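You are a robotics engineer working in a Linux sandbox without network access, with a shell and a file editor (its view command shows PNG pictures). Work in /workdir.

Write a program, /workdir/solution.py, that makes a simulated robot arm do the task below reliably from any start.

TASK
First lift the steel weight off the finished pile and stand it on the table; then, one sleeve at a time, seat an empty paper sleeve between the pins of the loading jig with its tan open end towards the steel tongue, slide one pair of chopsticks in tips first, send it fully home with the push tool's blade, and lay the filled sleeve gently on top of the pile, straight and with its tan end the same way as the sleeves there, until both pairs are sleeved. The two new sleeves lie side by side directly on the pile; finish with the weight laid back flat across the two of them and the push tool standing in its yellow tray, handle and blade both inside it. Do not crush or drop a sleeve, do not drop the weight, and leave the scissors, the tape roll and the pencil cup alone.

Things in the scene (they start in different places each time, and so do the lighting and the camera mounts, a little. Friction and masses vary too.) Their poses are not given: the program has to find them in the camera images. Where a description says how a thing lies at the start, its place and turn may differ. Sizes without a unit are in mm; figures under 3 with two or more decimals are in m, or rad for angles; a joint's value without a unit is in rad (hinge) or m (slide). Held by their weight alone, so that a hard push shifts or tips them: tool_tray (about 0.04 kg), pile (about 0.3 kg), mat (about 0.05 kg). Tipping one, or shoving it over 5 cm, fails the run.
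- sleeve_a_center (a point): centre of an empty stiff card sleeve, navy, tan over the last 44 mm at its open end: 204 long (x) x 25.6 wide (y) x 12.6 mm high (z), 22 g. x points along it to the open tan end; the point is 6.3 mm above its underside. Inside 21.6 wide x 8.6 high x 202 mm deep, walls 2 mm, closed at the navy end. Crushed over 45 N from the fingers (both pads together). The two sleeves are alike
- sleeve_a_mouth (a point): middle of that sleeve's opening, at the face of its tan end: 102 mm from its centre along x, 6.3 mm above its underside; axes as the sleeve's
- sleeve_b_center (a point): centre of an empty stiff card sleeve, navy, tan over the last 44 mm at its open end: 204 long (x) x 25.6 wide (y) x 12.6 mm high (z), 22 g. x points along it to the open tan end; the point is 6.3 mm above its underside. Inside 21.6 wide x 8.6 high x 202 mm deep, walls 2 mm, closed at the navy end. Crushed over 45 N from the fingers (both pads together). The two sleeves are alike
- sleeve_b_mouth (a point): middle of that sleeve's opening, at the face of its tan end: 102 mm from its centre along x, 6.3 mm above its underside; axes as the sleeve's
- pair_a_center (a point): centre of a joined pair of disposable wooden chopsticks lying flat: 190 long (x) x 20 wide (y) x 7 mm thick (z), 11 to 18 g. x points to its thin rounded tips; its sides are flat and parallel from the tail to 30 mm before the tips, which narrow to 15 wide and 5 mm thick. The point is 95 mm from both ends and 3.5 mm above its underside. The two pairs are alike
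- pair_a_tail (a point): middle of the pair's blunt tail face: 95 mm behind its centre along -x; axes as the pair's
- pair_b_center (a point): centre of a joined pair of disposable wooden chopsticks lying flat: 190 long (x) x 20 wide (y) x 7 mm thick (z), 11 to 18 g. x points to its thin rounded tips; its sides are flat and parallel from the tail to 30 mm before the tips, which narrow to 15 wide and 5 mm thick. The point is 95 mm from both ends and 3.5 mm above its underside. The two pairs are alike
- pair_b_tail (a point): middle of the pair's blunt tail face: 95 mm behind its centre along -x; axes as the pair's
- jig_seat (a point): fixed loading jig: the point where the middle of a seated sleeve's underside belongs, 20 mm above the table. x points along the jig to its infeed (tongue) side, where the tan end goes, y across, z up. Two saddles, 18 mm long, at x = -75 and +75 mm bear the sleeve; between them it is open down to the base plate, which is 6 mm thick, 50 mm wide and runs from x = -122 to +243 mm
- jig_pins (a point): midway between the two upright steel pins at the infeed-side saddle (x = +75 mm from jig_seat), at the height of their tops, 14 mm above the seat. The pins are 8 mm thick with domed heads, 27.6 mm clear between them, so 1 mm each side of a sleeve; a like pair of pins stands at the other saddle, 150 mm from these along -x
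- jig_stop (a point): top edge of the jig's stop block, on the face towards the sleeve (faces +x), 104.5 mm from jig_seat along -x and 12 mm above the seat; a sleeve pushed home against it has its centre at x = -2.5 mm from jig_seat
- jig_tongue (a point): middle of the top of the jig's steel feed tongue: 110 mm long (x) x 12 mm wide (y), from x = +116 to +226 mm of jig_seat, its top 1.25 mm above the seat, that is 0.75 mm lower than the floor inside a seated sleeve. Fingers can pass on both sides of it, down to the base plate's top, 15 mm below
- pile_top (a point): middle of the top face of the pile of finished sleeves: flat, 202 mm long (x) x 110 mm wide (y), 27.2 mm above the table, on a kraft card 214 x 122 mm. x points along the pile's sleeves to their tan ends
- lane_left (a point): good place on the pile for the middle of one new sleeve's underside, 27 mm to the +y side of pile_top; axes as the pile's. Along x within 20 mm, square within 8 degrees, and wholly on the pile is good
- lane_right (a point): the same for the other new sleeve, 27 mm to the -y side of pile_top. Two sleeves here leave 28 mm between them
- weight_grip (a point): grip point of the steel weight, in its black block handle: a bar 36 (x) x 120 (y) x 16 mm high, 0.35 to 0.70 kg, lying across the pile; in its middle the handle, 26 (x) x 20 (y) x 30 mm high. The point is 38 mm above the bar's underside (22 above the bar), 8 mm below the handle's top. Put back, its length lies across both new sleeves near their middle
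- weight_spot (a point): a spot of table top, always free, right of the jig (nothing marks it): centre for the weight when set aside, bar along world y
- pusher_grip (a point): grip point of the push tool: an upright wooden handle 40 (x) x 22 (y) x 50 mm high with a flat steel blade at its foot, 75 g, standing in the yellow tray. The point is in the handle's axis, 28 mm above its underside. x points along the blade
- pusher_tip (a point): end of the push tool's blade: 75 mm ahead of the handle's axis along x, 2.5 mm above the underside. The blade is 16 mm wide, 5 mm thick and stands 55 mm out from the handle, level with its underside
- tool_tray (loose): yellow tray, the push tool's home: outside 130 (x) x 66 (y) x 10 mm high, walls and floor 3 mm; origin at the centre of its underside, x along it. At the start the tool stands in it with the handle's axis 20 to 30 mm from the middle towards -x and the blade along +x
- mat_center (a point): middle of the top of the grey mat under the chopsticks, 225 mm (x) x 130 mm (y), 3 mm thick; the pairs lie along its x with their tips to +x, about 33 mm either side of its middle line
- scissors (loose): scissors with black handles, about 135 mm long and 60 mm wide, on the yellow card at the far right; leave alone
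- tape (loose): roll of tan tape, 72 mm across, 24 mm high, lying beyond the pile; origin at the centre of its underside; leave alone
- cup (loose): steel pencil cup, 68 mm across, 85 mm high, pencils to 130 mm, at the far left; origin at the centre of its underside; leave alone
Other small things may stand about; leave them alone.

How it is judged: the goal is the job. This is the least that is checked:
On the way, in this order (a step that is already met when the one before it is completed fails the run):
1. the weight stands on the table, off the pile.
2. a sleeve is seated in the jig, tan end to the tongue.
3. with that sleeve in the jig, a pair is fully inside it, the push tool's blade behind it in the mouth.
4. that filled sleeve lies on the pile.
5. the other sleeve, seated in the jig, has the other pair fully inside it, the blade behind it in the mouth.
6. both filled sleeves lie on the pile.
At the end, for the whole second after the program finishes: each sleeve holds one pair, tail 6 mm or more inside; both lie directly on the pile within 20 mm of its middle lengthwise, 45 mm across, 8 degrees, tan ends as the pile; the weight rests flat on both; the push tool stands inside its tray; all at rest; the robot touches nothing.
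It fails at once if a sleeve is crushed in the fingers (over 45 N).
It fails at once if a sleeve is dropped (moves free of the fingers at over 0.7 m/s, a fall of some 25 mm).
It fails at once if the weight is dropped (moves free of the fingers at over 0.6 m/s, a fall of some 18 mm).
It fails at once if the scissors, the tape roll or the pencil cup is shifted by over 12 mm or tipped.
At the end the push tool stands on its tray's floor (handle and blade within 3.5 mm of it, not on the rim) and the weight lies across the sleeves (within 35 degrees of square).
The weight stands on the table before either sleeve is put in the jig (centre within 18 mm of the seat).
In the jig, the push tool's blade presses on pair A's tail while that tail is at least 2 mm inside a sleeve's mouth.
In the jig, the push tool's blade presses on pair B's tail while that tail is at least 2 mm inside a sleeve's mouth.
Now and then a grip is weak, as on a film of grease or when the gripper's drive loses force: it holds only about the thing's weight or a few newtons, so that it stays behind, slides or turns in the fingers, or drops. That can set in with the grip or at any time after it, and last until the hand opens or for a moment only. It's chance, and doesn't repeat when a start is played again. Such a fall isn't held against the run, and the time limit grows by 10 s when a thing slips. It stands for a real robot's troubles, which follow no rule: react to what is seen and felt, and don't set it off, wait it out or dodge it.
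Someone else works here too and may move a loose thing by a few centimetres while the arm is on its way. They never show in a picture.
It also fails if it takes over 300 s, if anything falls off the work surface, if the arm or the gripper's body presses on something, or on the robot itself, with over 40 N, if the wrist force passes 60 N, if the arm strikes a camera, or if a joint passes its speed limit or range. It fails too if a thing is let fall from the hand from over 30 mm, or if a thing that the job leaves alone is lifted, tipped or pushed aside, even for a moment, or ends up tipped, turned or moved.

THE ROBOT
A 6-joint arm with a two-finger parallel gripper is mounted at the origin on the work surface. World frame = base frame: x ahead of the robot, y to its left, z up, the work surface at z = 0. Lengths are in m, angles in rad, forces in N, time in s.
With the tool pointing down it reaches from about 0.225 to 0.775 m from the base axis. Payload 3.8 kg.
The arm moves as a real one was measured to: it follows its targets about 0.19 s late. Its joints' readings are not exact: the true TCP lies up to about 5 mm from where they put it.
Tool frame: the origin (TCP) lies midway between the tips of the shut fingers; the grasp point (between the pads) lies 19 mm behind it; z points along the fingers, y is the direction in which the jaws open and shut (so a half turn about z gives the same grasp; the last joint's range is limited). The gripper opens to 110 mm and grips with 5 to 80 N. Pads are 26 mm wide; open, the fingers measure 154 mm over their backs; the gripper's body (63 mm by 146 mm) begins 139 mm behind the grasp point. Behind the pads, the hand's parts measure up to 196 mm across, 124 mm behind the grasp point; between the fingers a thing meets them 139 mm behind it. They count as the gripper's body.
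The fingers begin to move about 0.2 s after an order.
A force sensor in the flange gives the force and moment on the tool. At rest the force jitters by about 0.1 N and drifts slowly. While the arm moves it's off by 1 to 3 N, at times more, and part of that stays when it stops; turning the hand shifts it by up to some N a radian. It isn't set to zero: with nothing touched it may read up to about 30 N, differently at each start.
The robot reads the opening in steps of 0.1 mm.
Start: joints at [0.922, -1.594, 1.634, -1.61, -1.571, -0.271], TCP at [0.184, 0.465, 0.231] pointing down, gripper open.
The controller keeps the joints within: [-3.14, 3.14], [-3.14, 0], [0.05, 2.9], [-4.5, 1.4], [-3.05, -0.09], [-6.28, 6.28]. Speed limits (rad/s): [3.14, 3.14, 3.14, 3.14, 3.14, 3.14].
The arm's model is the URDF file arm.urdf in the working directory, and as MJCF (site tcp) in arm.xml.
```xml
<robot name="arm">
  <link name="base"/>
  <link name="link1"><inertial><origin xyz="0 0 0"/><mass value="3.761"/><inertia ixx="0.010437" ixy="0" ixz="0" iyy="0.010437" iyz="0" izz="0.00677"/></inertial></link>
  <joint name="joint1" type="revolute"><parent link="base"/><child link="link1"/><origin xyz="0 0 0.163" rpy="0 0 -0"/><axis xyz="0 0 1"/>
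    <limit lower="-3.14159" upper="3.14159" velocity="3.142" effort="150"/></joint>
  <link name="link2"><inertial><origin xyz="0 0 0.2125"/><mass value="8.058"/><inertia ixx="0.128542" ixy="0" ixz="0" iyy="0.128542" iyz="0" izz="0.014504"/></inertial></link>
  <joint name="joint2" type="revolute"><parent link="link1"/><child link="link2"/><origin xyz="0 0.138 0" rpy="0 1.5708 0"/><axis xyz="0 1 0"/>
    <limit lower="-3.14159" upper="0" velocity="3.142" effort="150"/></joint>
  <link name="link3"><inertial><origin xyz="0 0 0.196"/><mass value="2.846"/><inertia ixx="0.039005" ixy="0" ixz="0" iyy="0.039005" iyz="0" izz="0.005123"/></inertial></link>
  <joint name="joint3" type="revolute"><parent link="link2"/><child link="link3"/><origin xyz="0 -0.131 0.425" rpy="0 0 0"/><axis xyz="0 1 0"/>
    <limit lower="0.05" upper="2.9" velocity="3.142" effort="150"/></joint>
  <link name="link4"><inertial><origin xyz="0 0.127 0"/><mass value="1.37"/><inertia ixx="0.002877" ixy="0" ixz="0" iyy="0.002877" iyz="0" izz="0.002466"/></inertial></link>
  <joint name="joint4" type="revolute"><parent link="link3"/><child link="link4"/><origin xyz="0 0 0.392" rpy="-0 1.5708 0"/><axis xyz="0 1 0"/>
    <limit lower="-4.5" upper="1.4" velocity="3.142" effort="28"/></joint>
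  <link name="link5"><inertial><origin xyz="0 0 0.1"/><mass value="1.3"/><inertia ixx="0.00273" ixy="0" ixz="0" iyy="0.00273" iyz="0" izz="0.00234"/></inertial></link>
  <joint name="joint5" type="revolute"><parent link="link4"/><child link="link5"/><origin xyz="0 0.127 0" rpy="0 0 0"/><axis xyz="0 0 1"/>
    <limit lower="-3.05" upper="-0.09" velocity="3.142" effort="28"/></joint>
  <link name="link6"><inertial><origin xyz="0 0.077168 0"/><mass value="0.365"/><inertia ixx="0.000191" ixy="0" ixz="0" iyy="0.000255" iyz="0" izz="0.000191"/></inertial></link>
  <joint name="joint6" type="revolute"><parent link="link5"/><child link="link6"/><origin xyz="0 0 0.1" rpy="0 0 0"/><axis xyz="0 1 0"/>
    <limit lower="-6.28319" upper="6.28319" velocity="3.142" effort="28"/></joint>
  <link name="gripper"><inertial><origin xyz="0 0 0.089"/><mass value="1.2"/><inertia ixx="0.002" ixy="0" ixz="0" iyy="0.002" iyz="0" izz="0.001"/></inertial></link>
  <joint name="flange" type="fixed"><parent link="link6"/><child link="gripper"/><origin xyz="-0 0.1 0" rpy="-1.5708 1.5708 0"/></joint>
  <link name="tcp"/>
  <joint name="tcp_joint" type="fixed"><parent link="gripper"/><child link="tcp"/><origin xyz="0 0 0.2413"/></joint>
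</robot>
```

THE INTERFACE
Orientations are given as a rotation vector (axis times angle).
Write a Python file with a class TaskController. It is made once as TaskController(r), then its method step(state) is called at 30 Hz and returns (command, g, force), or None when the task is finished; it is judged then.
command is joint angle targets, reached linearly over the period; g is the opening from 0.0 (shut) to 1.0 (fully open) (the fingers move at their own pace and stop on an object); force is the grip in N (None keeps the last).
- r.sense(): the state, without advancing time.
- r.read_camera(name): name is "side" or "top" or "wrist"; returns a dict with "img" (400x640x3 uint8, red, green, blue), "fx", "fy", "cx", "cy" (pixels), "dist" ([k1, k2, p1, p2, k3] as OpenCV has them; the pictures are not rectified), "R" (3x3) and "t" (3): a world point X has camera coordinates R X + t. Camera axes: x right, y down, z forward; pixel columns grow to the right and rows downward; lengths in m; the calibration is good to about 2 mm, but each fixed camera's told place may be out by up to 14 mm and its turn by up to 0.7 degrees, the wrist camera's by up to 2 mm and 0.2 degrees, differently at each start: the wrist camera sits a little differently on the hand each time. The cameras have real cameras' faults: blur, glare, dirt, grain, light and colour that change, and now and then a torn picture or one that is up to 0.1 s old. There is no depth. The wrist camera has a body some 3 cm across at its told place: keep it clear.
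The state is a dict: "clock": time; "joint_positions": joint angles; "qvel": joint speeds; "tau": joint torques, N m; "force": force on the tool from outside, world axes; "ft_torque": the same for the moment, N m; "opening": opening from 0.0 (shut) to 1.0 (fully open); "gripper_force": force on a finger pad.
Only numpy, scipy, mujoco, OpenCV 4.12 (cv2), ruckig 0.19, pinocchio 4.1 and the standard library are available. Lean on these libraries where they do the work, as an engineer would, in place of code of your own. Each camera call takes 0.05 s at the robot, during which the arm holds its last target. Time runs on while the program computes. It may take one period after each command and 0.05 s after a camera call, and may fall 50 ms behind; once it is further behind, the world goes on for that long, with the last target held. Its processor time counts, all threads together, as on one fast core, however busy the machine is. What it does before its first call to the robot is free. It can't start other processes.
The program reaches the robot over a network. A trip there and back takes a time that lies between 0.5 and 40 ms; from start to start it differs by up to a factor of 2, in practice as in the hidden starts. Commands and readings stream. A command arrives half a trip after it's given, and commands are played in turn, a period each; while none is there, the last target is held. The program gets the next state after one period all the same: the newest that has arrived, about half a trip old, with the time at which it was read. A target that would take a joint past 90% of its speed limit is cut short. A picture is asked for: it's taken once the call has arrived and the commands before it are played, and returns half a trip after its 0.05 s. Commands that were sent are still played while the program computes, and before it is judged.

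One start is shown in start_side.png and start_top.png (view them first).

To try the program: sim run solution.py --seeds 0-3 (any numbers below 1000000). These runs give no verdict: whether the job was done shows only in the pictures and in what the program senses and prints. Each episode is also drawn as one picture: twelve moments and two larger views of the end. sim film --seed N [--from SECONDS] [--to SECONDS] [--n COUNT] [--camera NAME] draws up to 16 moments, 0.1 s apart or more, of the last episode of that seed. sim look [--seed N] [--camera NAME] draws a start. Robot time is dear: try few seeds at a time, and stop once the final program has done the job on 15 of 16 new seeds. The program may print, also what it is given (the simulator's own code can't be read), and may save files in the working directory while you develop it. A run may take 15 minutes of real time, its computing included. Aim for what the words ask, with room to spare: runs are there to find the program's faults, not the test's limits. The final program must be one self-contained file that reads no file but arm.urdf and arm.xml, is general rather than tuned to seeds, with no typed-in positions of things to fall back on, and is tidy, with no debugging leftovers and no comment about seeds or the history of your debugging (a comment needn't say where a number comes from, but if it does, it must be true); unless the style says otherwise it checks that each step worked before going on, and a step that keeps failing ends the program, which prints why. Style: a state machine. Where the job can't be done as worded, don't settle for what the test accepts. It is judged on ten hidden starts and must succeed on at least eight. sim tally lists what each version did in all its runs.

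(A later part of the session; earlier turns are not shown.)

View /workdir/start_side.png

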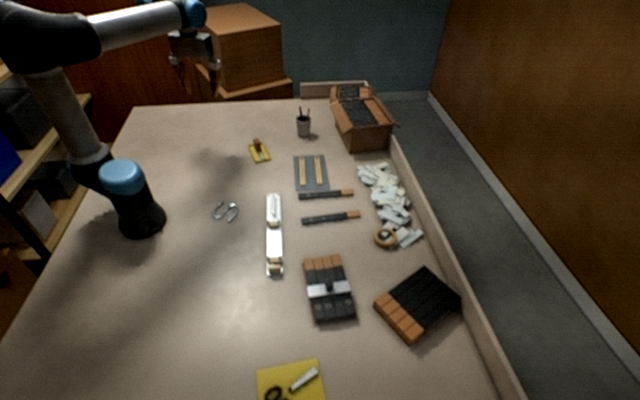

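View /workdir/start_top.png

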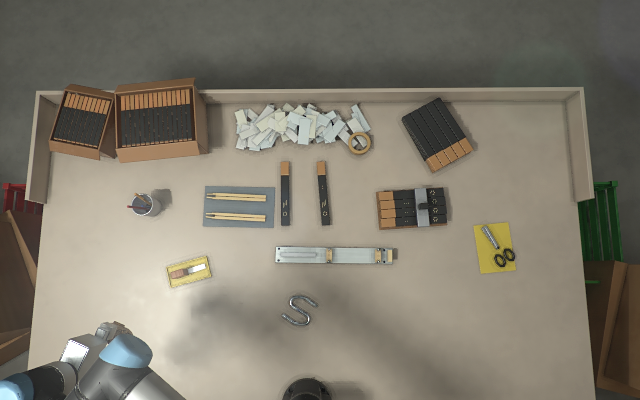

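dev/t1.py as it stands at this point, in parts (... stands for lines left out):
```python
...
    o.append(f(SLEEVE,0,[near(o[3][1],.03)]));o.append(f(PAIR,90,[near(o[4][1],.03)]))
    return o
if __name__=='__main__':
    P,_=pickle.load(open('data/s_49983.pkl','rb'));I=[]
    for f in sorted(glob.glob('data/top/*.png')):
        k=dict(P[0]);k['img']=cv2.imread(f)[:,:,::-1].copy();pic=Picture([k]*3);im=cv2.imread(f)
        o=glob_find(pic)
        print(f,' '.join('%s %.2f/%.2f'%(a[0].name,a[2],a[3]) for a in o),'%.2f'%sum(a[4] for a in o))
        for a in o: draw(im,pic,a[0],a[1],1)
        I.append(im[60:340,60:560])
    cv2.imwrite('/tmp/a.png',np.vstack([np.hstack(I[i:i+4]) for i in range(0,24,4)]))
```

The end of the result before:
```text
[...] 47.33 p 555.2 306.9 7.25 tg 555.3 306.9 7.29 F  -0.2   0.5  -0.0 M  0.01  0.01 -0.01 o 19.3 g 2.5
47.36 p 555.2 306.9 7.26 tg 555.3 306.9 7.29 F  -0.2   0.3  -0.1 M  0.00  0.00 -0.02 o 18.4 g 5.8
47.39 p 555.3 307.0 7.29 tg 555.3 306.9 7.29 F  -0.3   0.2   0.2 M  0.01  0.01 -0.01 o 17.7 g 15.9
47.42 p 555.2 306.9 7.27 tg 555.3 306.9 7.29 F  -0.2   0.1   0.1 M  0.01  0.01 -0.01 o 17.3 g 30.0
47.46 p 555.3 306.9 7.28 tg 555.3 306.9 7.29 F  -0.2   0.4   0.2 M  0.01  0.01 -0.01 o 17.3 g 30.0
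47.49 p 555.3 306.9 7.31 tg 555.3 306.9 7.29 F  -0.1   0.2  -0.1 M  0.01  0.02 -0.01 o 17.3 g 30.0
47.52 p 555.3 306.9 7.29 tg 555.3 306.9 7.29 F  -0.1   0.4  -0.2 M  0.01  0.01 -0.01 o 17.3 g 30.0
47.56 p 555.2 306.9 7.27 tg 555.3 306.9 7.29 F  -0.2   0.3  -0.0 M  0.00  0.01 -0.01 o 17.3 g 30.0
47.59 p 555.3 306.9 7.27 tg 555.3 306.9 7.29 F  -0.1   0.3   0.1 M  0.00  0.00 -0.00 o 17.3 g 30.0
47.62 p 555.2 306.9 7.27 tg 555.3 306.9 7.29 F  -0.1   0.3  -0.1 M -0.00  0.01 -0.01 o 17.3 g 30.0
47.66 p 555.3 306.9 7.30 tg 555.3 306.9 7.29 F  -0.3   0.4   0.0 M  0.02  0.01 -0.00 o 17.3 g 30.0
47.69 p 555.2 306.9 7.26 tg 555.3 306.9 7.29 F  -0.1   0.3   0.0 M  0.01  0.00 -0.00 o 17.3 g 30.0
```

```bash
cd /workdir; python3 - <<'E'
s=open('solution.py').read()
head=s[:s.index('def search(')]
mid=s[s.index('def edge_offsets('):s.index('def free_spot(')]
head=head.replace('''def between(''','''def tipped(roll, pitch):
    T = np.eye(4)
    T[:3, :3] = Rotation.from_euler("xy", [roll, pitch]).as_matrix()
    return T


def between(''')
search='''def footprint(T, half_length, half_width):
    """A test of whether the points x, y lie in a rectangle about pose T."""
    def covers(x, y):
        dx, dy, yaw = x - T[0, 3], y - T[1, 3], yaw_of(T)
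        return (np.abs(dx * np.cos(yaw) + dy * np.sin(yaw)) < half_length) & \\
               (np.abs(dy * np.cos(yaw) - dx * np.sin(yaw)) < half_width)
    return covers


def search(picture, shape, guess, span, turn, cell=2 * MM, avoid=(), stride=1):
    """The best pose within +-span and +-turn of the guess, and its score (1: all edges are clear).

    Its origin is kept out of the footprints in `avoid`. Only every stride-th point is used.
    """
    used = slice(None, None, stride)
    radius = np.linalg.norm(shape.top, axis=1).max()
    half = np.ceil(np.broadcast_to(span, 2) / cell).astype(int)
    pad = int(radius / cell) + 4
    z = np.median(apply(guess, shape.top)[:, 2])
    plan, seen = picture.plan(guess[:2, 3] - cell * (half + pad), 2 * (half + pad) + 1, cell, z)
    contrasts, kind = np.unique(shape.contrast[used], axis=0, return_inverse=True)
    layers = np.where(seen, np.moveaxis(plan @ contrasts.T, -1, 0), np.nan).astype(np.float32)
    windows = sliding_window_view(layers, 2 * half + 1, axis=(1, 2))
    x, y = np.meshgrid(*(o + cell * np.arange(-n, n + 1) for o, n in zip(guess[:2, 3], half)),
                       indexing="ij")
    banned = np.any([np.zeros(x.shape, bool)] + [covers(x, y) for covers in avoid], axis=0)
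    probes = (-np.minimum(1.3, shape.half_width[used, None] / cell), 1.3)  # cells from the edge
    best, best_score = guess, -1.0
    for angle in np.linspace(-turn, turn, 2 * int(np.ceil(turn * radius / (2 * cell))) + 1):
        T = pose(yaw=angle) @ guess
        T[:3, 3] = guess[:3, 3]
        rays = apply(T, picture.outline(shape, T)[used]) - picture.eye
        on_plan = picture.eye[:2] + rays[:, :2] * (z - picture.eye[2]) / rays[:, 2:] - T[:2, 3]
        normal = shape.normal[used, :2] @ T[:2, :2].T
        inner, outer = (np.clip(np.round(on_plan / cell + s * normal).astype(int) + pad, 0, 2 * pad)
                        for s in probes)
        step = windows[kind, inner[:, 0], inner[:, 1]] - windows[kind, outer[:, 0], outer[:, 1]]
        visible = step == step
        step = np.tanh(step, where=visible, out=np.zeros_like(step))
        score = step.sum(0) / np.maximum(visible.sum(0), 0.6 * len(kind))
        score[banned] = -1
        i = np.unravel_index(score.argmax(), score.shape)
        if score[i] > best_score:
            T[:2, 3] = x[i], y[i]
            best, best_score = T, float(score[i])
    return best, best_score


def search_widely(picture, shape, guess, span, avoid=()):
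    """Like `search`, for a thing that may be turned any way."""
    T, _ = search(picture, shape, guess, span, np.pi, 5 * MM, avoid, stride=2)
    return max((search(picture, shape, T @ pose(yaw=yaw), 14 * MM, 6 * DEG, avoid=avoid)
                for yaw in (0, np.pi)), key=lambda match: match[1])


'''
a=mid.index('# How far a fit');b=mid.index('def refine(')
mid=mid[:a]+'''# How far a fit may move a pose: x, y, z, roll, pitch, yaw.
FLAT = np.array([0.02, 0.02, 0.0005, 0.001, 0.001, 0.2])
LOOSE = np.array([0.02, 0.02, 0.02, 0.1, 0.2, 0.2])


'''+mid[b:]
open('dev/vis.py','w').write(head+search+mid)
E
cat > dev/ctl.py <<'E'
def free_spot(picture, wish, avoid):
    """The point nearest to `wish` (xy) with only bare table round it, or None."""
    cell, half = 4 * MM, 70
    origin = wish - cell * half
    plan, seen = picture.plan(origin, (2 * half + 1,) * 2, cell, 0.0)
    x, y = np.meshgrid(*(o + cell * np.arange(2 * half + 1) for o in origin), indexing="ij")
    steps = cv2.morphologyEx(plan, cv2.MORPH_GRADIENT, np.ones((3, 3), np.uint8))
    bare = seen & (steps[..., 0] < 0.25) & (steps[..., 1] < 0.15)
    for covers in avoid:
        bare &= ~covers(x, y)
    room = cell * cv2.distanceTransform(np.pad(bare, 1).astype(np.uint8), cv2.DIST_L2, 5)[1:-1, 1:-1]
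    good = (room > 90 * MM) & (np.abs(np.hypot(x, y) - np.mean(REACH)) < 0.18)
    if not good.any():
        return None
    i = np.unravel_index(np.where(good, np.hypot(x - wish[0], y - wish[1]), np.inf).argmin(), x.shape)
    return np.array([x[i], y[i]])


# ---------------------------------------------------------------- the arm

class StepFailed(Exception):
    """A step didn't work; the message says how."""


class Arm:
    """Moves of the downward-pointing hand. Each is a generator that yields once per period.

    A hand pose is a level pose at the TCP whose x is the tool's x; the camera sits on its -x side.
    """
    POINT_DOWN = np.diag([1.0, -1.0, -1.0])

    def __init__(self):
        self.model = mujoco.MjModel.from_xml_path("arm.xml")
        self.data = mujoco.MjData(self.model)
        self.planner = ruckig.Ruckig(4)
        self.state = None
        self.hand = None          # measured hand pose
        self.joints = None        # joint targets,
        self.target = None        # and the same as x, y, z, yaw
        self.gap = FULL_OPENING
        self.grip_force = 20.0
        self.held_opening = None  # the opening while something is gripped

    def update(self, state):
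        self.state = state
        self.hand = self.forward(state["joint_positions"])
        if self.joints is None:
            self.joints = np.array(state["joint_positions"])
            self.target = np.r_[self.hand[:3, 3], yaw_of(self.hand)]

    def command(self):
        return self.joints.copy(), self.gap / FULL_OPENING, self.grip_force

    @property
    def opening(self):
        return self.state["opening"] * FULL_OPENING

    def forward(self, joints):
        self.data.qpos[:] = joints
        mujoco.mj_kinematics(self.model, self.data)
        T = pose(*self.data.site_xpos[0])
        T[:3, :3] = self.data.site_xmat[0].reshape(3, 3) @ self.POINT_DOWN
        return T

    def aim(self, target):
        """Sets the joint targets for a hand pose (x, y, z, yaw) close to the last."""
        self.target = np.array(target)
        goal, jacobian = pose(*target), np.zeros((6, 6))
        for _ in range(3):
            T = self.forward(self.joints)
            turn = Rotation.from_matrix(goal[:3, :3] @ T[:3, :3].T).as_rotvec()
            mujoco.mj_comPos(self.model, self.data)
            mujoco.mj_jacSite(self.model, self.data, jacobian[:3], jacobian[3:], 0)
            self.joints += np.linalg.solve(jacobian, np.r_[goal[:3, 3] - T[:3, 3], turn])

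    def tick(self):
        yield
        if self.held_opening and self.opening < self.held_opening - 5 * MM:
            self.held_opening = None
            raise StepFailed("the load slipped out of the fingers")

    def wait(self, seconds):
        for _ in range(round(seconds / PERIOD)):
            yield from self.tick()

    def settle(self):
        """Waits until the arm has caught up with its target."""
        for _ in range(30):
            error = between(pose(*self.target), self.hand)
            if np.linalg.norm(error[:3, 3]) < 0.2 * MM and abs(yaw_of(error)) < 0.08 * DEG:
                break
            yield from self.tick()
        yield from self.wait(0.1)

    def rest_force(self):
        """The force reading with the arm at rest."""
        forces = []
        yield from self.settle()
        for _ in range(3):
            forces.append(self.state["force"])
            yield from self.tick()
        return np.mean(forces, axis=0)

    def path(self, T, speed):
        """Targets along a straight line to pose T, turning the shorter way the last joint allows."""
        if not REACH[0] < np.hypot(T[0, 3], T[1, 3]) < REACH[1]:
            raise StepFailed("the place is out of reach")
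        turn = wrap(yaw_of(T) - self.target[3])
        swing = wrap(np.arctan2(T[1, 3], T[0, 3]) - np.arctan2(self.target[1], self.target[0]))
        if abs(self.joints[5] + swing - turn) > 6.0:
            turn -= 2 * np.pi * np.sign(turn)
        request, line = ruckig.InputParameter(4), ruckig.Trajectory(4)
        request.current_position = self.target
        request.target_position = [*T[:3, 3], self.target[3] + turn]
        request.max_velocity = [speed] * 3 + [1.7]
        request.max_acceleration = [0.9] * 3 + [4.0]
        request.max_jerk = [8.0] * 3 + [30.0]
        request.synchronization = ruckig.Synchronization.Phase
        self.planner.calculate(request, line)
        return [line.at_time(min(t, line.duration))[0]
                for t in np.arange(PERIOD, line.duration + 2 * PERIOD, PERIOD)]

    def move(self, T, speed=0.3):
        for target in self.path(T, speed):
            self.aim(target)
            yield from self.tick()

    def at_height(self, z):
        return level(pose(*self.target), z)

    def rise(self, z, speed=0.2):
        if z > self.target[2]:
            yield from self.move(self.at_height(z), speed)

    def travel(self, T, height, speed=0.3):
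        """Goes to pose T, at no less than the given height unless it is close by."""
        way = between(pose(*self.target), T)
        if np.linalg.norm(way[:2, 3]) > 15 * MM or abs(yaw_of(way)) > 10 * DEG:
            yield from self.rise(height)
            yield from self.move(level(T, max(height, T[2, 3])), speed)
        yield from self.move(T, speed)

    def guarded(self, T, speed, limit, zero=None):
        """Moves towards pose T until the force against the move stays above `limit`.

        Returns the hand's position at the contact, where it then stays, or None if there was none.
        """
        if zero is None:
            zero = yield from self.rest_force()
        direction = T[:3, 3] - self.target[:3]
        direction /= max(np.linalg.norm(direction), 1e-9)
        targets, contact = self.path(T, speed), None
        for target in targets + targets[-1:] * 6:
            self.aim(target)
            yield from self.tick()
            push = (zero - self.state["force"]) @ direction
            if push < limit:
                contact = None
                continue
            confirmed = contact is not None or push > 2 * limit
            contact = self.hand[:3, 3].copy() if contact is None else contact
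            if confirmed:
                self.aim([*contact, self.target[3]])
                return contact
        return None

    def touch_down(self, z, margin=3 * MM):
        """Lowers the hand onto something expected at hand height z. Returns the height found."""
        if self.target[2] > z + margin + 1 * MM:
            contact = yield from self.guarded(self.at_height(z + margin), 0.025, 4.0)
            if contact is not None:
                yield from self.move(self.at_height(contact[2] + 2 * MM))
        contact = yield from self.guarded(self.at_height(z - 3 * margin), 0.006, 1.5)
        if contact is None:
            raise StepFailed("nothing was felt where the hand should have touched down")
        return contact[2]

    def close_on(self, width, force):
        """Shuts the fingers, slowly over the last stretch so that they don't strike the thing."""
        self.grip_force = force
        for gap in np.arange(width + 5 * MM, width - 6 * MM, -0.03 * PERIOD):
            self.gap = gap
            yield from self.tick()
        yield from self.set_fingers(0.0)

    def set_fingers(self, gap):
        """Moves the fingers and waits until they have stopped."""
        self.held_opening, self.gap = None, gap
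        yield from self.wait(0.25)
        openings = []
        while len(openings) < 4 or (np.ptp(openings[-4:]) > 0.3 * MM and len(openings) < 90):
            openings.append(self.opening)
            yield from self.tick()


# ---------------------------------------------------------------- the job

MAT_TOP = 3 * MM
TRAY_FLOOR = 3 * MM
SEAT = 20 * MM
TONGUE_TOP = SEAT + 1.25 * MM
BORE_MIDDLE = SEAT + 6.3 * MM
PILE_TOP = 27.2 * MM
SLEEVE_HEIGHT = 12.6 * MM
STACK_TOP = PILE_TOP + SLEEVE_HEIGHT
SLEEVE_HALF = 102 * MM
SLEEVE_HOME = -2.5 * MM       # jig x of the centre of a sleeve lying against the stop
PAIR_HALF = 95 * MM
TAIL_HOME = 87.5 * MM         # jig x of the tail of a pair that is fully home
HAND_FEED = 84 * MM           # how deep the fingers can feed a pair while clear of the mouth
BLADE_TIP = 75 * MM
TOOL_HOME = pose(-27 * MM, 0, TRAY_FLOOR)  # in the tray's frame
LANES = (27 * MM, -27 * MM)
CLEAR = 46 * MM               # above the jig, the pile with its new sleeves and the tape roll
PAD_SQUEEZE = 2.4 * MM        # the opening reads about this much less than the width gripped
VIEW_GAP = 75 * MM            # opening that lets the camera see past the fingers
MAX_FAILURES = 4              # of any one state


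@dataclass(frozen=True)
class Kind:
    """How a kind of thing looks and is held."""
    name: str
    shapes: tuple      # as seen on the table, and on the pile if that differs
    hand: np.ndarray   # the gripping hand's pose in the thing's frame
    ledge: float       # height on the thing at which lowered fingertips come to rest
    top: float
    width: float
    force: float
    nose: float = 0.0  # x of the end that goes into a sleeve


SLEEVES = Kind("sleeve", (SLEEVE, SLEEVE_PRINT), pose(z=1.5 * MM), 0.0, SLEEVE_HEIGHT, 25.6 * MM, 14.0)
PAIRS = Kind("pair", (PAIR,), pose(-7 * MM, 0, 0.8 * MM, np.pi), 0.0, 7 * MM, 20 * MM, 30.0, PAIR_HALF)
PUSHER = Kind("push tool", (TOOL,), pose(5 * MM, 0, 24 * MM, np.pi), 0.0, 50 * MM, 22 * MM, 70.0, BLADE_TIP)
WEIGHT = Kind("weight", (WEIGHT_ON_TABLE, WEIGHT_ON_PILE), pose(z=25 * MM), 16 * MM, 46 * MM, 20 * MM, 75.0)


@dataclass(eq=False)
class Thing:
    kind: Kind
    pose: np.ndarray         # where it was last seen or put
    rest: np.ndarray = None  # a free, flat place where it can be set down


class State(Enum):
    SURVEY = auto()
    LIFT_WEIGHT = auto()
    PARK_WEIGHT = auto()
    MEASURE_JIG = auto()
    PICK_SLEEVE = auto()
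    SEAT_SLEEVE = auto()
    PICK_PAIR = auto()
    INSERT_PAIR = auto()
    PICK_TOOL = auto()
    PUSH_HOME = auto()
    RETURN_TOOL = auto()
    STACK_SLEEVE = auto()
    INSPECT_PILE = auto()
    FETCH_WEIGHT = auto()
    REPLACE_WEIGHT = auto()
    RETREAT = auto()
    RECOVER = auto()
    DONE = auto()


# Where the job resumes after RECOVER, if not with the state that failed.
RESUME = {State.PARK_WEIGHT: State.LIFT_WEIGHT,
          State.SEAT_SLEEVE: State.MEASURE_JIG,
          State.INSERT_PAIR: State.PICK_PAIR,
          State.PUSH_HOME: State.PICK_TOOL,
          State.RETURN_TOOL: State.PICK_TOOL,
          State.STACK_SLEEVE: State.PICK_SLEEVE,
          State.REPLACE_WEIGHT: State.INSPECT_PILE}


class TaskController:
    """Each state is a generator method of the same name, which returns the next state.

    Poses of things are in the world as the wrist camera sees it, with z counted from the table.
    """

    def __init__(self, r):
        self.robot = r
        self.arm = Arm()
        self.machine = self.run()
        self.failures = dict.fromkeys(State, 0)
        self.resume = None
        self.floor = 0.0        # the hand's height reading with its fingertips on the table, hereabouts
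        self.jig_floor = 0.0    # the same at the jig
        self.jaw_offset = 0.0   # how far to the side of the TCP the camera sees the jaws' middle
        self.jig = self.pile = self.tray = self.weight = self.tool = None
        self.sleeves, self.pairs, self.stacked = [], [], []  # the first of each is being worked on
        self.filled = False     # the pair is in the sleeve,
        self.pushed = False     # and has been sent home
        self.seated_view = None
        self.held = None        # the thing in the fingers,
        self.in_hand = None     # and its pose in the hand's frame
        self.astray = None      # a thing that isn't where it should be

    def step(self, state):
        self.arm.update(state)
        try:
            next(self.machine)
        except StopIteration:
            return None
        return self.arm.command()

    def run(self):
        state = State.SURVEY
        while state is not State.DONE:
            self.say(state.name)
            try:
                state = yield from getattr(self, state.name.lower())()
            except StepFailed as failure:
                self.failures[state] += 1
                self.say(f"{state.name} failed: {failure}")
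                if self.failures[state] > MAX_FAILURES:
                    self.say(f"giving up: {state.name} keeps failing")
                    return
                if state is not State.RECOVER:
                    self.resume = RESUME.get(state, state)
                state = State.RECOVER
        self.say("the job is done")

    def say(self, text):
        print(f"{self.arm.state['clock']:6.1f} s  {text}")

    def note(self, *a):
        pass

    # ------------------------------------------------------------ where things are

    @property
    def hand(self):
        return pose(z=-self.floor) @ self.arm.hand

    def to_arm(self, hand):
        return pose(z=self.floor) @ hand

    def along_jig(self, T):
        """Whether pose T lies on the jig's seat or tongue, in line with it."""
        x, y, z = between(self.jig, T)[:3, 3]
        return -0.02 < x < 0.33 and abs(y) < 6 * MM and z > 14 * MM and \
            abs(np.sin(yaw_of(T) - yaw_of(self.jig))) < 0.09

    def over_pile(self, T):
        return bool(footprint(self.pile, 101 * MM, 55 * MM)(*T[:2, 3]))

    def depth_in_sleeve(self, thing):
        """How far the thing's nose is inside the seated sleeve; negative if it isn't."""
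        if not (thing.kind.nose and self.along_jig(thing.pose)):
            return -np.inf
        return SLEEVE_HALF - between(self.jig, thing.pose @ pose(thing.kind.nose))[0, 3]

    def lookalikes(self, thing):
        """Footprints of what could be mistaken for the thing."""
        others = [footprint(other.pose, 90 * MM, 12 * MM)
                  for other in self.sleeves + self.pairs + self.stacked
                  if other.kind is thing.kind and other is not thing]
        if thing.kind is SLEEVES:
            others += [footprint(self.pile @ pose(y=y * MM), 25 * MM, 4 * MM) for y in (-42, -14, 14, 42)]
        return others

    # ------------------------------------------------------------ seeing

    def photograph(self, camera):
        return Picture([self.robot.read_camera(camera) for _ in range(3)])

    def look(self):
        """A wrist picture, taken at rest, with the hand masked and heights counted from the table."""
        yield from self.arm.settle()
        picture = self.photograph("wrist")
        picture.t = picture.t + picture.R[:, 2] * self.floor
        picture.eye[2] -= self.floor
        hand, inner = self.hand, self.arm.opening / MM / 2
        for side in (-1, 1):
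            for section in FINGER_SECTIONS:
                points = [(x, side * (inner + y), z) for x in (-13, 13) for y, z in section]
                picture.hide(apply(hand, MM * np.array(points)))
        picture.hidden[GRIPPER_ROW:] = 1
        return picture

    def cover(self, picture, kind, T):
        for solid in kind.shapes[0].solid:
            picture.hide(apply(T, solid))

    def find(self, picture, shape, guess, span=50 * MM, turn=25 * DEG, avoid=()):
        """The level pose of the shape near the guess, at its height; None if it doesn't match."""
        T, score = search(picture, shape, guess, span, turn, avoid=avoid)
        T, support = refine([picture], shape, T)
        self.note(picture, shape, T, score, support)
        return level(T, guess[2, 3]) if score > 0.3 and support > 0.55 else None

    def find_thing(self, picture, thing, span=50 * MM, turn=25 * DEG):
        if thing.kind.nose and self.along_jig(thing.pose):
            self.cover(picture, SLEEVES, self.sleeves[0].pose)
        shape = thing.kind.shapes[-1 if self.over_pile(thing.pose) else 0]
        return self.find(picture, shape, thing.pose, span, turn, self.lookalikes(thing))

    def measure_held(self, picture):
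        """Updates the held thing's pose in the hand."""
        kind = self.held.kind
        T = self.find(picture, kind.shapes[0], level(self.hand @ self.in_hand), 8 * MM, 1 * DEG)
        if T is None:
            raise StepFailed(f"the {kind.name} isn't lying level in the fingers")
        seen = between(level(self.hand), T)
        self.note("held", seen)
        if abs(seen[1, 3] - self.jaw_offset) > 4 * MM or abs(seen[0, 3] - self.in_hand[0, 3]) > 5 * MM:
            raise StepFailed(f"the {kind.name} has shifted in the fingers")
        self.in_hand = level(seen, self.in_hand[2, 3])

    def find_pile(self):
        """Looks at the pile from towards its tan end, past whatever is held."""
        view = self.pile @ pose(55 * MM)
        if self.held:
            yield from self.carry(level(view, STACK_TOP + self.grip_depth() + 3 * MM))
        else:
            yield from self.go(level(view, STACK_TOP + 25 * MM))
        picture = yield from self.look()
        if self.held:
            self.cover(picture, self.held.kind, self.hand @ self.in_hand)
        T = self.find(picture, PILE, self.pile)
        if T is None:
            raise StepFailed("the pile can't be found")
        for sleeve in self.stacked:
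            sleeve.pose = T @ between(self.pile, sleeve.pose)
        self.pile = T
        return picture

    def find_tray(self, picture):
        T = self.find(picture, TRAY, self.tray)
        if T is None:
            raise StepFailed("the tray can't be found")
        self.tray = T

    def track_down(self, thing):
        """Finds a thing that may lie any way near its last place. Returns its pose in space."""
        kind = thing.kind
        self.arm.gap = FULL_OPENING
        view = pose(*thing.pose[:2, 3], 0.13, self.arm.target[3])
        yield from self.go(view @ pose((40 + 25 * (self.failures[State.RECOVER] % 3)) * MM))
        picture = yield from self.look()
        T, score, shape = max(((*search_widely(picture, shape, level(thing.pose, z), 0.12,
                                               self.lookalikes(thing)), shape)
                               for shape in kind.shapes for z in (3 * MM, 24 * MM)), key=lambda m: m[1])
        self.note(picture, shape, T, score, 0)
        if score < 0.25:
            raise StepFailed(f"the {kind.name} can't be found")
        if not kind.nose and kind is not SLEEVES and np.cos(yaw_of(T) - yaw_of(thing.pose)) < 0:
            T = T @ pose(yaw=np.pi)
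        pictures = []
        for side in (-1, 1):
            yield from self.go(level(T @ kind.hand, 50 * MM + kind.top) @ pose(25 * MM, side * 30 * MM))
            pictures.append((yield from self.look()))
            if kind.nose and self.along_jig(level(T, SEAT)):
                self.cover(pictures[-1], SLEEVES, self.sleeves[0].pose)
        fits = []
        for z in (2 * MM, 14 * MM, 26 * MM, 38 * MM):
            for roll, pitch in ((0, 0), (-0.3, 0), (0.3, 0), (0, -0.15), (0, 0.15)):
                start, score = search(pictures[0], shape, level(T, z) @ tipped(roll, pitch), 16 * MM, 4 * DEG)
                fit, support = refine(pictures, shape, start, LOOSE)
                fits.append((support + score - 0.3 * tilt_of(fit), support, fit))
        _, support, T = max(fits, key=lambda fit: fit[0])
        self.note(pictures[0], shape, T, score, support)
        self.note(pictures[1], shape, T, score, support)
        if support < 0.45:
            raise StepFailed(f"how the {kind.name} lies can't be made out")
        return T

    # ------------------------------------------------------------ handling

    def clearance(self, goal, radius):
        """Height at which a body of this radius clears everything on the hand's way to the goal."""
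        way = np.linspace(self.arm.target[:2], goal[:2, 3], 30)
        tops = [thing.pose[2, 3] + thing.kind.top + 10 * MM for thing in (self.weight, self.tool)
                if thing is not self.held
                and np.linalg.norm(way - thing.pose[:2, 3], axis=1).min() < radius + 40 * MM]
        return max([CLEAR, *tops])

    def go(self, hand):
        """Takes the empty hand to a pose."""
        yield from self.arm.travel(self.to_arm(hand), self.floor + self.clearance(hand, 70 * MM) + 5 * MM)

    def hand_for(self, T):
        """The arm's pose that brings the held thing to pose T."""
        return self.to_arm(T @ np.linalg.inv(self.in_hand))

    def carry(self, T, height=None):
        """Takes the held thing to pose T, with its underside at the given height on the way."""
        hand = self.hand_for(T)
        if height is None:
            height = self.clearance(hand, SLEEVE_HALF)
        yield from self.arm.travel(hand, self.floor + height - self.in_hand[2, 3], 0.25)

    def grip_depth(self):
        """How far the held thing could slide down before it left the fingers."""
        return self.held.kind.top - self.held.kind.hand[2, 3]

    def grip_pose(self, thing):
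        return level(thing.pose @ thing.kind.hand) @ pose(y=-self.jaw_offset)

    def approach(self, thing):
        """Hovers over the thing, following it until it is seen where it is expected."""
        self.arm.gap = VIEW_GAP
        for _ in range(4):
            yield from self.go(level(self.grip_pose(thing), thing.pose[2, 3] + thing.kind.top + 20 * MM))
            picture = yield from self.look()
            T = self.find_thing(picture, thing)
            if T is None:
                break
            change, thing.pose = between(thing.pose, T), T
            if abs(change[1, 3]) < 5 * MM and abs(change[0, 3]) < 15 * MM and abs(yaw_of(change)) < 4 * DEG:
                return picture
        self.astray = thing
        raise StepFailed(f"the {thing.kind.name} isn't where it was")

    def pick(self, thing, lift):
        """Grips a thing that lies level and raises its underside to the height `lift`."""
        arm, kind = self.arm, thing.kind
        on_jig = self.along_jig(thing.pose)
        if on_jig:
            self.floor = self.jig_floor
        yield from self.approach(thing)
        if thing.rest is None:
            thing.rest = thing.pose
        hand = self.grip_pose(thing)
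        arm.gap = kind.width + 18 * MM
        yield from arm.move(self.to_arm(level(hand, thing.pose[2, 3] + kind.top + 8 * MM)))
        if on_jig or kind is PUSHER:
            if (yield from arm.guarded(self.to_arm(hand), 0.025, 4.0)) is not None:
                raise StepFailed(f"the fingers landed on the {kind.name}")
        else:
            ledge = thing.pose[2, 3] + kind.ledge
            floor = (yield from arm.touch_down(self.floor + ledge)) - ledge
            self.note("floor", floor)
            if floor > max(self.floor + 4.5 * MM, 7 * MM):
                raise StepFailed(f"the fingers landed on something beside the {kind.name}")
            self.floor = floor
            yield from arm.move(self.to_arm(hand))
        yield from self.grip(thing, kind.force, lift)

    def grip(self, thing, force, lift):
        """Closes the fingers on the thing between them, draws it out of the sleeve if need be, lifts it."""
        arm, kind = self.arm, thing.kind
        yield from arm.close_on(kind.width, force)
        self.note("grip", arm.opening, arm.state["gripper_force"])
        if abs(arm.opening + PAD_SQUEEZE - kind.width) > 3.5 * MM:
            raise StepFailed(f"the fingers closed to {arm.opening / MM:.1f} mm, not on the {kind.name}")
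        self.held, arm.held_opening = thing, arm.opening
        seen = between(level(self.hand), level(thing.pose))
        self.in_hand = pose(seen[0, 3], self.jaw_offset, seen[2, 3], yaw_of(kind.hand))
        depth = self.depth_in_sleeve(thing)
        if depth > -4 * MM:
            yield from arm.move(pose(*arm.target) @ pose(depth + 6 * MM, 0, 1 * MM), 0.04)
        yield from arm.rise(self.floor + lift - self.in_hand[2, 3], 0.1)

    def lower(self, z):
        """Lowers the held thing onto a surface at height z. Returns how much too high it touched."""
        expected = self.floor + z - self.in_hand[2, 3]
        if self.arm.target[2] > expected + self.grip_depth() + 4 * MM:
            yield from self.arm.move(self.arm.at_height(expected + self.grip_depth() + 3 * MM), 0.1)
        early = (yield from self.arm.touch_down(expected)) - expected
        self.note("early", early)
        return early

    def put_down(self, z):
        """Lowers the held thing onto a surface at height z and lets go. Returns as `lower` does."""
        early = yield from self.lower(z)
        if early > 3 * MM:  # if it hangs askew, pressing on turns it level in the fingers
            start = self.arm.target[2]
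            yield from self.arm.guarded(self.arm.at_height(start - early), 0.01, 5.0)
            early -= start - self.arm.target[2]
        yield from self.release(z)
        return early

    def release(self, z):
        """Lets go of the thing, which rests at height z, and rises clear of it."""
        thing, self.held = self.held, None
        thing.pose = level(self.hand @ self.in_hand, z)
        yield from self.arm.set_fingers(thing.kind.width + 14 * MM)
        yield from self.arm.rise(self.floor + z + thing.kind.top + 20 * MM)
        self.arm.gap = VIEW_GAP

    def confirm(self, thing):
        """Checks that the thing just let go lies where it was put. Returns the picture."""
        yield from self.arm.set_fingers(VIEW_GAP)
        picture = yield from self.look()
        T = self.find_thing(picture, thing, 10 * MM, 4 * DEG)
        if T is None:
            self.astray = thing
            raise StepFailed(f"the {thing.kind.name} isn't where it was put")
        thing.pose = T
        return picture

    def require(self, condition, thing, complaint):
        if not condition:
            self.astray = thing
            raise StepFailed(f"the {thing.kind.name} {complaint}")

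    def stow_tool(self):
        """Stands the held push tool in its tray, which may have been moved."""
        height = TONGUE_TOP + 12 * MM if self.along_jig(self.hand @ self.in_hand) else None
        yield from self.carry(level(self.tray @ TOOL_HOME, TONGUE_TOP + 12 * MM), height)
        picture = yield from self.look()
        self.cover(picture, PUSHER, self.hand @ self.in_hand)
        self.find_tray(picture)
        yield from self.carry(level(self.tray @ TOOL_HOME, TONGUE_TOP + 12 * MM), TONGUE_TOP + 12 * MM)
        return (yield from self.put_down(TRAY_FLOOR))

    # ------------------------------------------------------------ the states

    def survey(self):
        """Finds everything roughly: with the top camera, or else from the raised wrist."""
        attempt = self.failures[State.SURVEY]
        if attempt == 0:
            picture = self.photograph("top")
        else:
            yield from self.arm.move(pose(0.36, 0.04 * (attempt - 1), 0.26 + 0.02 * attempt, np.pi))
            picture = yield from self.look()

        def spot(shape, z=0.0, avoid=()):
            T, score = search_widely(picture, shape, pose(np.mean(REACH), 0, z), (0.22, 0.6), avoid)
            self.note(picture, shape, T, score, 1)
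            if score < 0.4:
                raise StepFailed(f"the {shape.name} can't be made out")
            return T

        self.jig, self.pile = spot(JIG), spot(PILE)
        taken = [footprint(self.jig @ pose(60 * MM), 185 * MM, 25 * MM), footprint(self.pile, 107 * MM, 61 * MM)]
        self.tray = spot(TRAY, avoid=taken)
        self.sleeves, self.pairs = [], []
        for things, kind, z in ((self.sleeves, SLEEVES, 0.0), (self.pairs, PAIRS, MAT_TOP)):
            for _ in range(2):
                things.append(Thing(kind, spot(kind.shapes[0], z, taken)))
                taken.append(footprint(things[-1].pose, 150 * MM, 20 * MM))
        self.tray = max((self.tray, self.tray @ pose(yaw=np.pi)),
                        key=lambda T: search(picture, TOOL, T @ TOOL_HOME, 10 * MM, 8 * DEG)[1])
        self.tool = Thing(PUSHER, self.tray @ TOOL_HOME)
        place = free_spot(picture, (self.jig @ pose(-0.22, 0.03))[:2, 3], taken)
        if place is None:
            raise StepFailed("no free place for the weight can be seen")
        self.weight = Thing(WEIGHT, self.pile @ pose(z=PILE_TOP), pose(*place, 0.0, yaw_of(self.pile)))
        yield
        return State.LIFT_WEIGHT

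    def lift_weight(self):
        yield from self.pick(self.weight, PILE_TOP + 24 * MM)
        return State.PARK_WEIGHT

    def park_weight(self):
        yield from self.carry(level(self.weight.rest, CLEAR))
        early = yield from self.put_down(0.0)
        self.require(early < 23 * MM, self.weight, "came to rest on something")
        yield from self.confirm(self.weight)
        return State.MEASURE_JIG

    def measure_jig(self):
        """Lines up with the jig, then fits it to views of both its ends from right above its axis."""
        self.arm.gap = FULL_OPENING
        pictures = []
        for x in (20 * MM, 160 * MM, 20 * MM):
            yield from self.go(self.jig @ pose(x, 0, CLEAR + 5 * MM))
            pictures.append((yield from self.look()))
            T = self.find(pictures[-1], JIG, self.jig, 40 * MM, 4 * DEG)
            if T is None:
                raise StepFailed("the jig can't be found")
            self.jig = T
        self.jig = level(refine(pictures[1:], JIG, self.jig)[0], 0.0)
        self.note("jig", self.jig)
        return State.PICK_SLEEVE

    def pick_sleeve(self):
        yield from self.pick(self.sleeves[0], CLEAR)
        self.measure_held((yield from self.look()))
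        if self.pushed:
            return State.STACK_SLEEVE
        self.jaw_offset = self.in_hand[1, 3]
        return State.SEAT_SLEEVE

    def seat_sleeve(self):
        sleeve = self.sleeves[0]
        above = self.jig @ pose(1 * MM, 0, CLEAR)
        yield from self.carry(above)
        self.measure_held((yield from self.look()))
        yield from self.carry(level(above, CLEAR - 2 * MM))
        yield from self.arm.guarded(self.hand_for(level(above, SEAT + self.grip_depth())), 0.025, 4.0)
        early = yield from self.put_down(SEAT)
        self.jig_floor = self.floor = self.floor + (early if abs(early) < 3 * MM else 0.0)
        self.seated_view = yield from self.confirm(sleeve)
        seen = between(self.jig, sleeve.pose)
        self.note("seated", seen)
        self.require(abs(seen[1, 3]) + 75 * MM * abs(yaw_of(seen)) < 2.5 * MM and abs(seen[0, 3]) < 6 * MM,
                     sleeve, "isn't down between the pins")
        return State.PICK_TOOL if self.filled else State.PICK_PAIR

    def pick_pair(self):
        if self.depth_in_sleeve(self.pairs[0]) > HAND_FEED - 10 * MM:
            self.filled = True
            return State.PICK_TOOL
        yield from self.pick(self.pairs[0], TONGUE_TOP + 9 * MM)
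        self.measure_held((yield from self.look()))
        return State.INSERT_PAIR

    def insert_pair(self):
        """Takes the height from the tongue, then feeds the pair in along the middle of the bore."""
        arm, sleeve, pair = self.arm, self.sleeves[0], self.pairs[0]

        def tips_at(depth, z):
            return level(sleeve.pose @ pose(SLEEVE_HALF - depth + PAIR_HALF, yaw=np.pi), z)

        self.floor = self.jig_floor
        yield from self.carry(tips_at(-7 * MM, TONGUE_TOP + 9 * MM))
        picture = yield from self.look()
        self.measure_held(picture)
        T = self.find(picture, SLEEVE, sleeve.pose, 5 * MM, 1 * DEG)
        if T is None or not self.along_jig(T):
            raise StepFailed("the sleeve's mouth can't be seen in the jig")
        self.note("mouth one", between(sleeve.pose, T @ pose(SLEEVE_HALF)))
        if self.failures[State.INSERT_PAIR] == 0:
            T = level(refine([picture, self.seated_view], SLEEVE, T)[0], SEAT)
        self.note("mouth two", between(sleeve.pose, T @ pose(SLEEVE_HALF)))
        sleeve.pose = T
        yield from arm.move(self.hand_for(tips_at(-6 * MM, TONGUE_TOP + 7 * MM)))
        early = yield from self.lower(TONGUE_TOP)
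        if early < 3 * MM:
            self.in_hand[2, 3] -= early
            z = BORE_MIDDLE - 3.5 * MM + (0, 0.6, -0.6)[self.failures[State.INSERT_PAIR] % 3] * MM
            yield from arm.move(self.hand_for(tips_at(-6 * MM, z)))
            if (yield from arm.guarded(self.hand_for(tips_at(HAND_FEED, z)), 0.025, 4.0)) is None:
                yield from arm.settle()
                yield from self.release(TONGUE_TOP)
                yield from self.confirm(pair)
                self.require(self.depth_in_sleeve(pair) > HAND_FEED - 10 * MM, pair, "didn't go in")
                self.filled = True
                return State.PICK_TOOL
            yield from arm.move(self.hand_for(tips_at(-6 * MM, z)), 0.04)
            yield from arm.settle()
        yield from self.release(TONGUE_TOP)  # lying on the tongue levels it for the next try
        raise StepFailed("the pair hangs askew" if early >= 3 * MM else "the pair jammed in the mouth")

    def pick_tool(self):
        yield from self.pick(self.tool, TONGUE_TOP + 12 * MM)
        self.measure_held((yield from self.look()))
        self.in_hand = pose(self.in_hand[0, 3], self.jaw_offset, self.in_hand[2, 3], np.pi)  # the jaws square it
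        return State.RETURN_TOOL if self.pushed else State.PUSH_HOME

    def push_home(self):
        """Takes the blade's height from the tongue, then pushes until the pair is felt to stop."""
        arm, sleeve = self.arm, self.sleeves[0]
        axis = self.jig @ pose(y=between(self.jig, sleeve.pose @ pose(SLEEVE_HALF))[1, 3])

        def blade_at(x, z):
            return axis @ pose(x + BLADE_TIP, 0, z, np.pi)

        start = max(between(self.jig, self.pairs[0].pose @ pose(-PAIR_HALF))[0, 3] + 6 * MM, 150 * MM)
        self.floor = self.jig_floor
        yield from self.carry(blade_at(start, TONGUE_TOP + 12 * MM), TONGUE_TOP + 12 * MM)
        early = yield from self.lower(TONGUE_TOP)
        if early > 5 * MM:
            raise StepFailed("the push tool has slid or turned in the fingers")
        self.in_hand[2, 3] -= early
        z = BORE_MIDDLE - 2.5 * MM
        yield from arm.move(self.hand_for(blade_at(start, z)))
        contact = yield from arm.guarded(self.hand_for(blade_at(SLEEVE_HALF + 4 * MM, z)), 0.035, 5.0)
        if contact is None:
            contact = yield from arm.guarded(self.hand_for(blade_at(TAIL_HOME - 6 * MM, z)), 0.008, 2.5)
        tip = between(self.jig, self.hand @ self.in_hand @ pose(BLADE_TIP))[0, 3]
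        self.note("pushed", tip, contact)
        yield from arm.move(self.hand_for(blade_at(max(tip, SLEEVE_HALF) + 15 * MM, z)), 0.08)
        if contact is None or abs(tip - TAIL_HOME) > 4.5 * MM:
            raise StepFailed(f"the blade {'met no stop' if contact is None else 'stopped'} "
                             f"{(tip - TAIL_HOME) / MM:.1f} mm from where the tail belongs")
        sleeve.pose = axis @ pose(SLEEVE_HOME, 0, SEAT)
        self.pushed = True
        return State.RETURN_TOOL

    def return_tool(self):
        early = yield from self.stow_tool()
        self.find_tray((yield from self.confirm(self.tool)))
        outline = apply(between(self.tray, self.tool.pose), np.vstack(TOOL.solid))
        self.note("in tray", np.abs(outline[:, :2]).max(0) * 1e3)
        if early > 5 * MM or (np.abs(outline[:, :2]) > MM * np.array([60, 28])).any():
            raise StepFailed("the push tool isn't standing on the tray's floor")
        return State.PICK_SLEEVE

    def in_lane(self, sleeve):
        seen = between(self.pile, sleeve.pose)
        self.note("lane", seen)
        return abs(seen[0, 3]) < 12 * MM and abs(abs(seen[1, 3]) - LANES[0]) < 9 * MM and \
            abs(yaw_of(seen)) < 4.5 * DEG

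    def stack_sleeve(self):
        sleeve = self.sleeves[0]
        yield from self.find_pile()
        lane = max(LANES, key=lambda y: sum(abs(y - between(self.pile, other.pose)[1, 3])
                                            for other in self.stacked))
        yield from self.carry(self.pile @ pose(0, lane, CLEAR))
        early = yield from self.put_down(PILE_TOP)
        yield from self.confirm(sleeve)
        self.require(early < 10 * MM and self.in_lane(sleeve), sleeve, "isn't lying in its lane")
        self.stacked.append(self.sleeves.pop(0))
        del self.pairs[:1]
        if self.sleeves:
            self.filled = self.pushed = False
        return State.PICK_SLEEVE if self.sleeves else State.INSPECT_PILE

    def inspect_pile(self):
        picture = yield from self.find_pile()
        for sleeve in self.stacked:
            T = self.find_thing(picture, sleeve, 12 * MM, 8 * DEG)
            if T is not None:
                sleeve.pose = T
            if T is None or not self.in_lane(sleeve):
                self.stacked.remove(sleeve)
                self.sleeves.append(sleeve)
                return State.PICK_SLEEVE
        return State.FETCH_WEIGHT

    def fetch_weight(self):
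        yield from self.pick(self.weight, STACK_TOP + 24 * MM)
        return State.REPLACE_WEIGHT

    def replace_weight(self):
        yield from self.find_pile()
        middle = np.mean([between(self.pile, sleeve.pose)[:3, 3] for sleeve in self.stacked], axis=0)
        yield from self.carry(self.pile @ pose(*middle[:2], STACK_TOP + 24 * MM))
        early = yield from self.put_down(STACK_TOP)
        yield from self.confirm(self.weight)
        seen = between(self.pile, self.weight.pose)
        self.note("weight", seen)
        self.require(early > -5 * MM and np.linalg.norm(seen[:2, 3] - middle[:2]) < 12 * MM,
                     self.weight, "isn't lying across both sleeves")
        return State.RETREAT

    def retreat(self):
        yield from self.arm.rise(0.16)
        yield from self.arm.settle()
        return State.DONE

    def recover(self):
        """Empties the hand safely and brings a stray thing back to a flat, known place."""
        arm = self.arm
        if self.held and not arm.held_opening:
            self.astray, self.held = self.held, None
            self.astray.pose = level(self.hand @ self.in_hand, self.astray.pose[2, 3])
        elif not self.held:
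            yield from arm.set_fingers(min(max(arm.gap, arm.opening + 14 * MM), FULL_OPENING))
        if not self.held:
            yield from arm.rise(self.floor + 0.1)
        if self.astray:
            yield from self.retrieve(self.astray)
            self.astray = None
        if self.held is self.tool and self.held:
            yield from self.stow_tool()
        elif self.held:
            rest = self.held.rest
            yield from self.carry(level(rest, CLEAR + 25 * MM), CLEAR + 25 * MM)
            yield from self.put_down(rest[2, 3])
        return self.resume

    def retrieve(self, thing):
        """Finds a stray thing, and picks it up as it lies unless it can be picked in the usual way."""
        arm, kind = self.arm, thing.kind
        T = yield from self.track_down(thing)
        if self.along_jig(T) and kind is not PUSHER:
            support = SEAT if kind is SLEEVES else TONGUE_TOP
        elif self.over_pile(T) and (kind is SLEEVES or not self.stacked):
            support = PILE_TOP
        else:
            support = {PAIRS.name: MAT_TOP, PUSHER.name: TRAY_FLOOR}.get(kind.name, 0.0)
        self.note("found", T, tilt_of(T) / DEG, support)
        if kind is SLEEVES and self.pairs and support == 0.0:
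            self.pushed = False  # the fall may have shaken its pair out a little
        if abs(T[2, 3] - support) < 5 * MM and tilt_of(T) < 5 * DEG:
            thing.pose = level(T, support)
            return
        middle = T @ pose(kind.hand[0, 3], 0, (kind.top + kind.hand[2, 3]) / 2)
        thing.pose = level(middle) @ pose(-kind.hand[0, 3], 0, -(kind.top + kind.hand[2, 3]) / 2)
        hand = self.grip_pose(thing)
        arm.gap = kind.width + 26 * MM
        yield from self.go(hand @ pose(z=kind.top + 5 * MM))
        contact = yield from arm.guarded(self.to_arm(hand @ pose(z=-2 * MM)), 0.015, 3.0)
        if contact is not None:
            yield from arm.rise(contact[2] + 1 * MM)
        yield from self.grip(thing, kind.force, CLEAR + 25 * MM)
E
python3 - <<'E'
s=open('/workdir/dev/vis.py').read()
s=s.replace('''

# ---------------------------------------------------------------- finding things''','''
# What the hand hides in the wrist picture: a finger and its carriage as (outwards, up) in mm
# from the pad's tip, and the rows of pixels that the gripper's body fills.
FINGER_SECTIONS = ([(0, 0), (2, 0), (0, 112), (30, 100), (36, 112)], [(4, 122), (48, 122), (48, 135)])
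GRIPPER_ROW = 283


# ---------------------------------------------------------------- finding things''')
open('/workdir/dev/vis.py','w').write(s)
E
cat dev/vis.py dev/ctl.py > solution.py
cat > dev/t1.py <<'E'
import sys,glob,pickle,time;sys.path.insert(0,'.')
from solution import *
np.set_printoptions(precision=4,suppress=True,linewidth=200)
P,_=pickle.load(open('data/s_49983.pkl','rb'));I=[]
for f in sorted(glob.glob('data/top/*.png')):
    k=dict(P[0]);k['img']=cv2.imread(f)[:,:,::-1].copy();im=cv2.imread(f)
    class R:
        def read_camera(s,n): return k
    c=TaskController(R());o=[]
    def note(p,sh,T,s,q):
        o.append('%s %.2f %4.0f'%(sh.name,s,yaw_of(T)/DEG))
        for u in p.project(apply(T,p.outline(sh,T))): cv2.circle(im,tuple(np.round(u).astype(int)),0,(0,0,255),-1)
    c.note=note;t=time.time()
    try:
        list(c.survey());o.append('tool %.0f'%(yaw_of(c.tool.pose)/DEG))
        cv2.circle(im,tuple(Picture([k]*3).project(c.weight.rest[:3,3]).astype(int)),20,(255,0,0),1)
    except StepFailed as e: o.append(str(e))
    print(f[-6:],' | '.join(o),'%.1f'%(time.time()-t));I.append(im[60:340,60:560])
cv2.imwrite('/tmp/a.png',np.vstack([np.hstack(I[i:i+4]) for i in range(0,24,4)]))
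E
OPENBLAS_NUM_THREADS=1 python3 dev/t1.py
```

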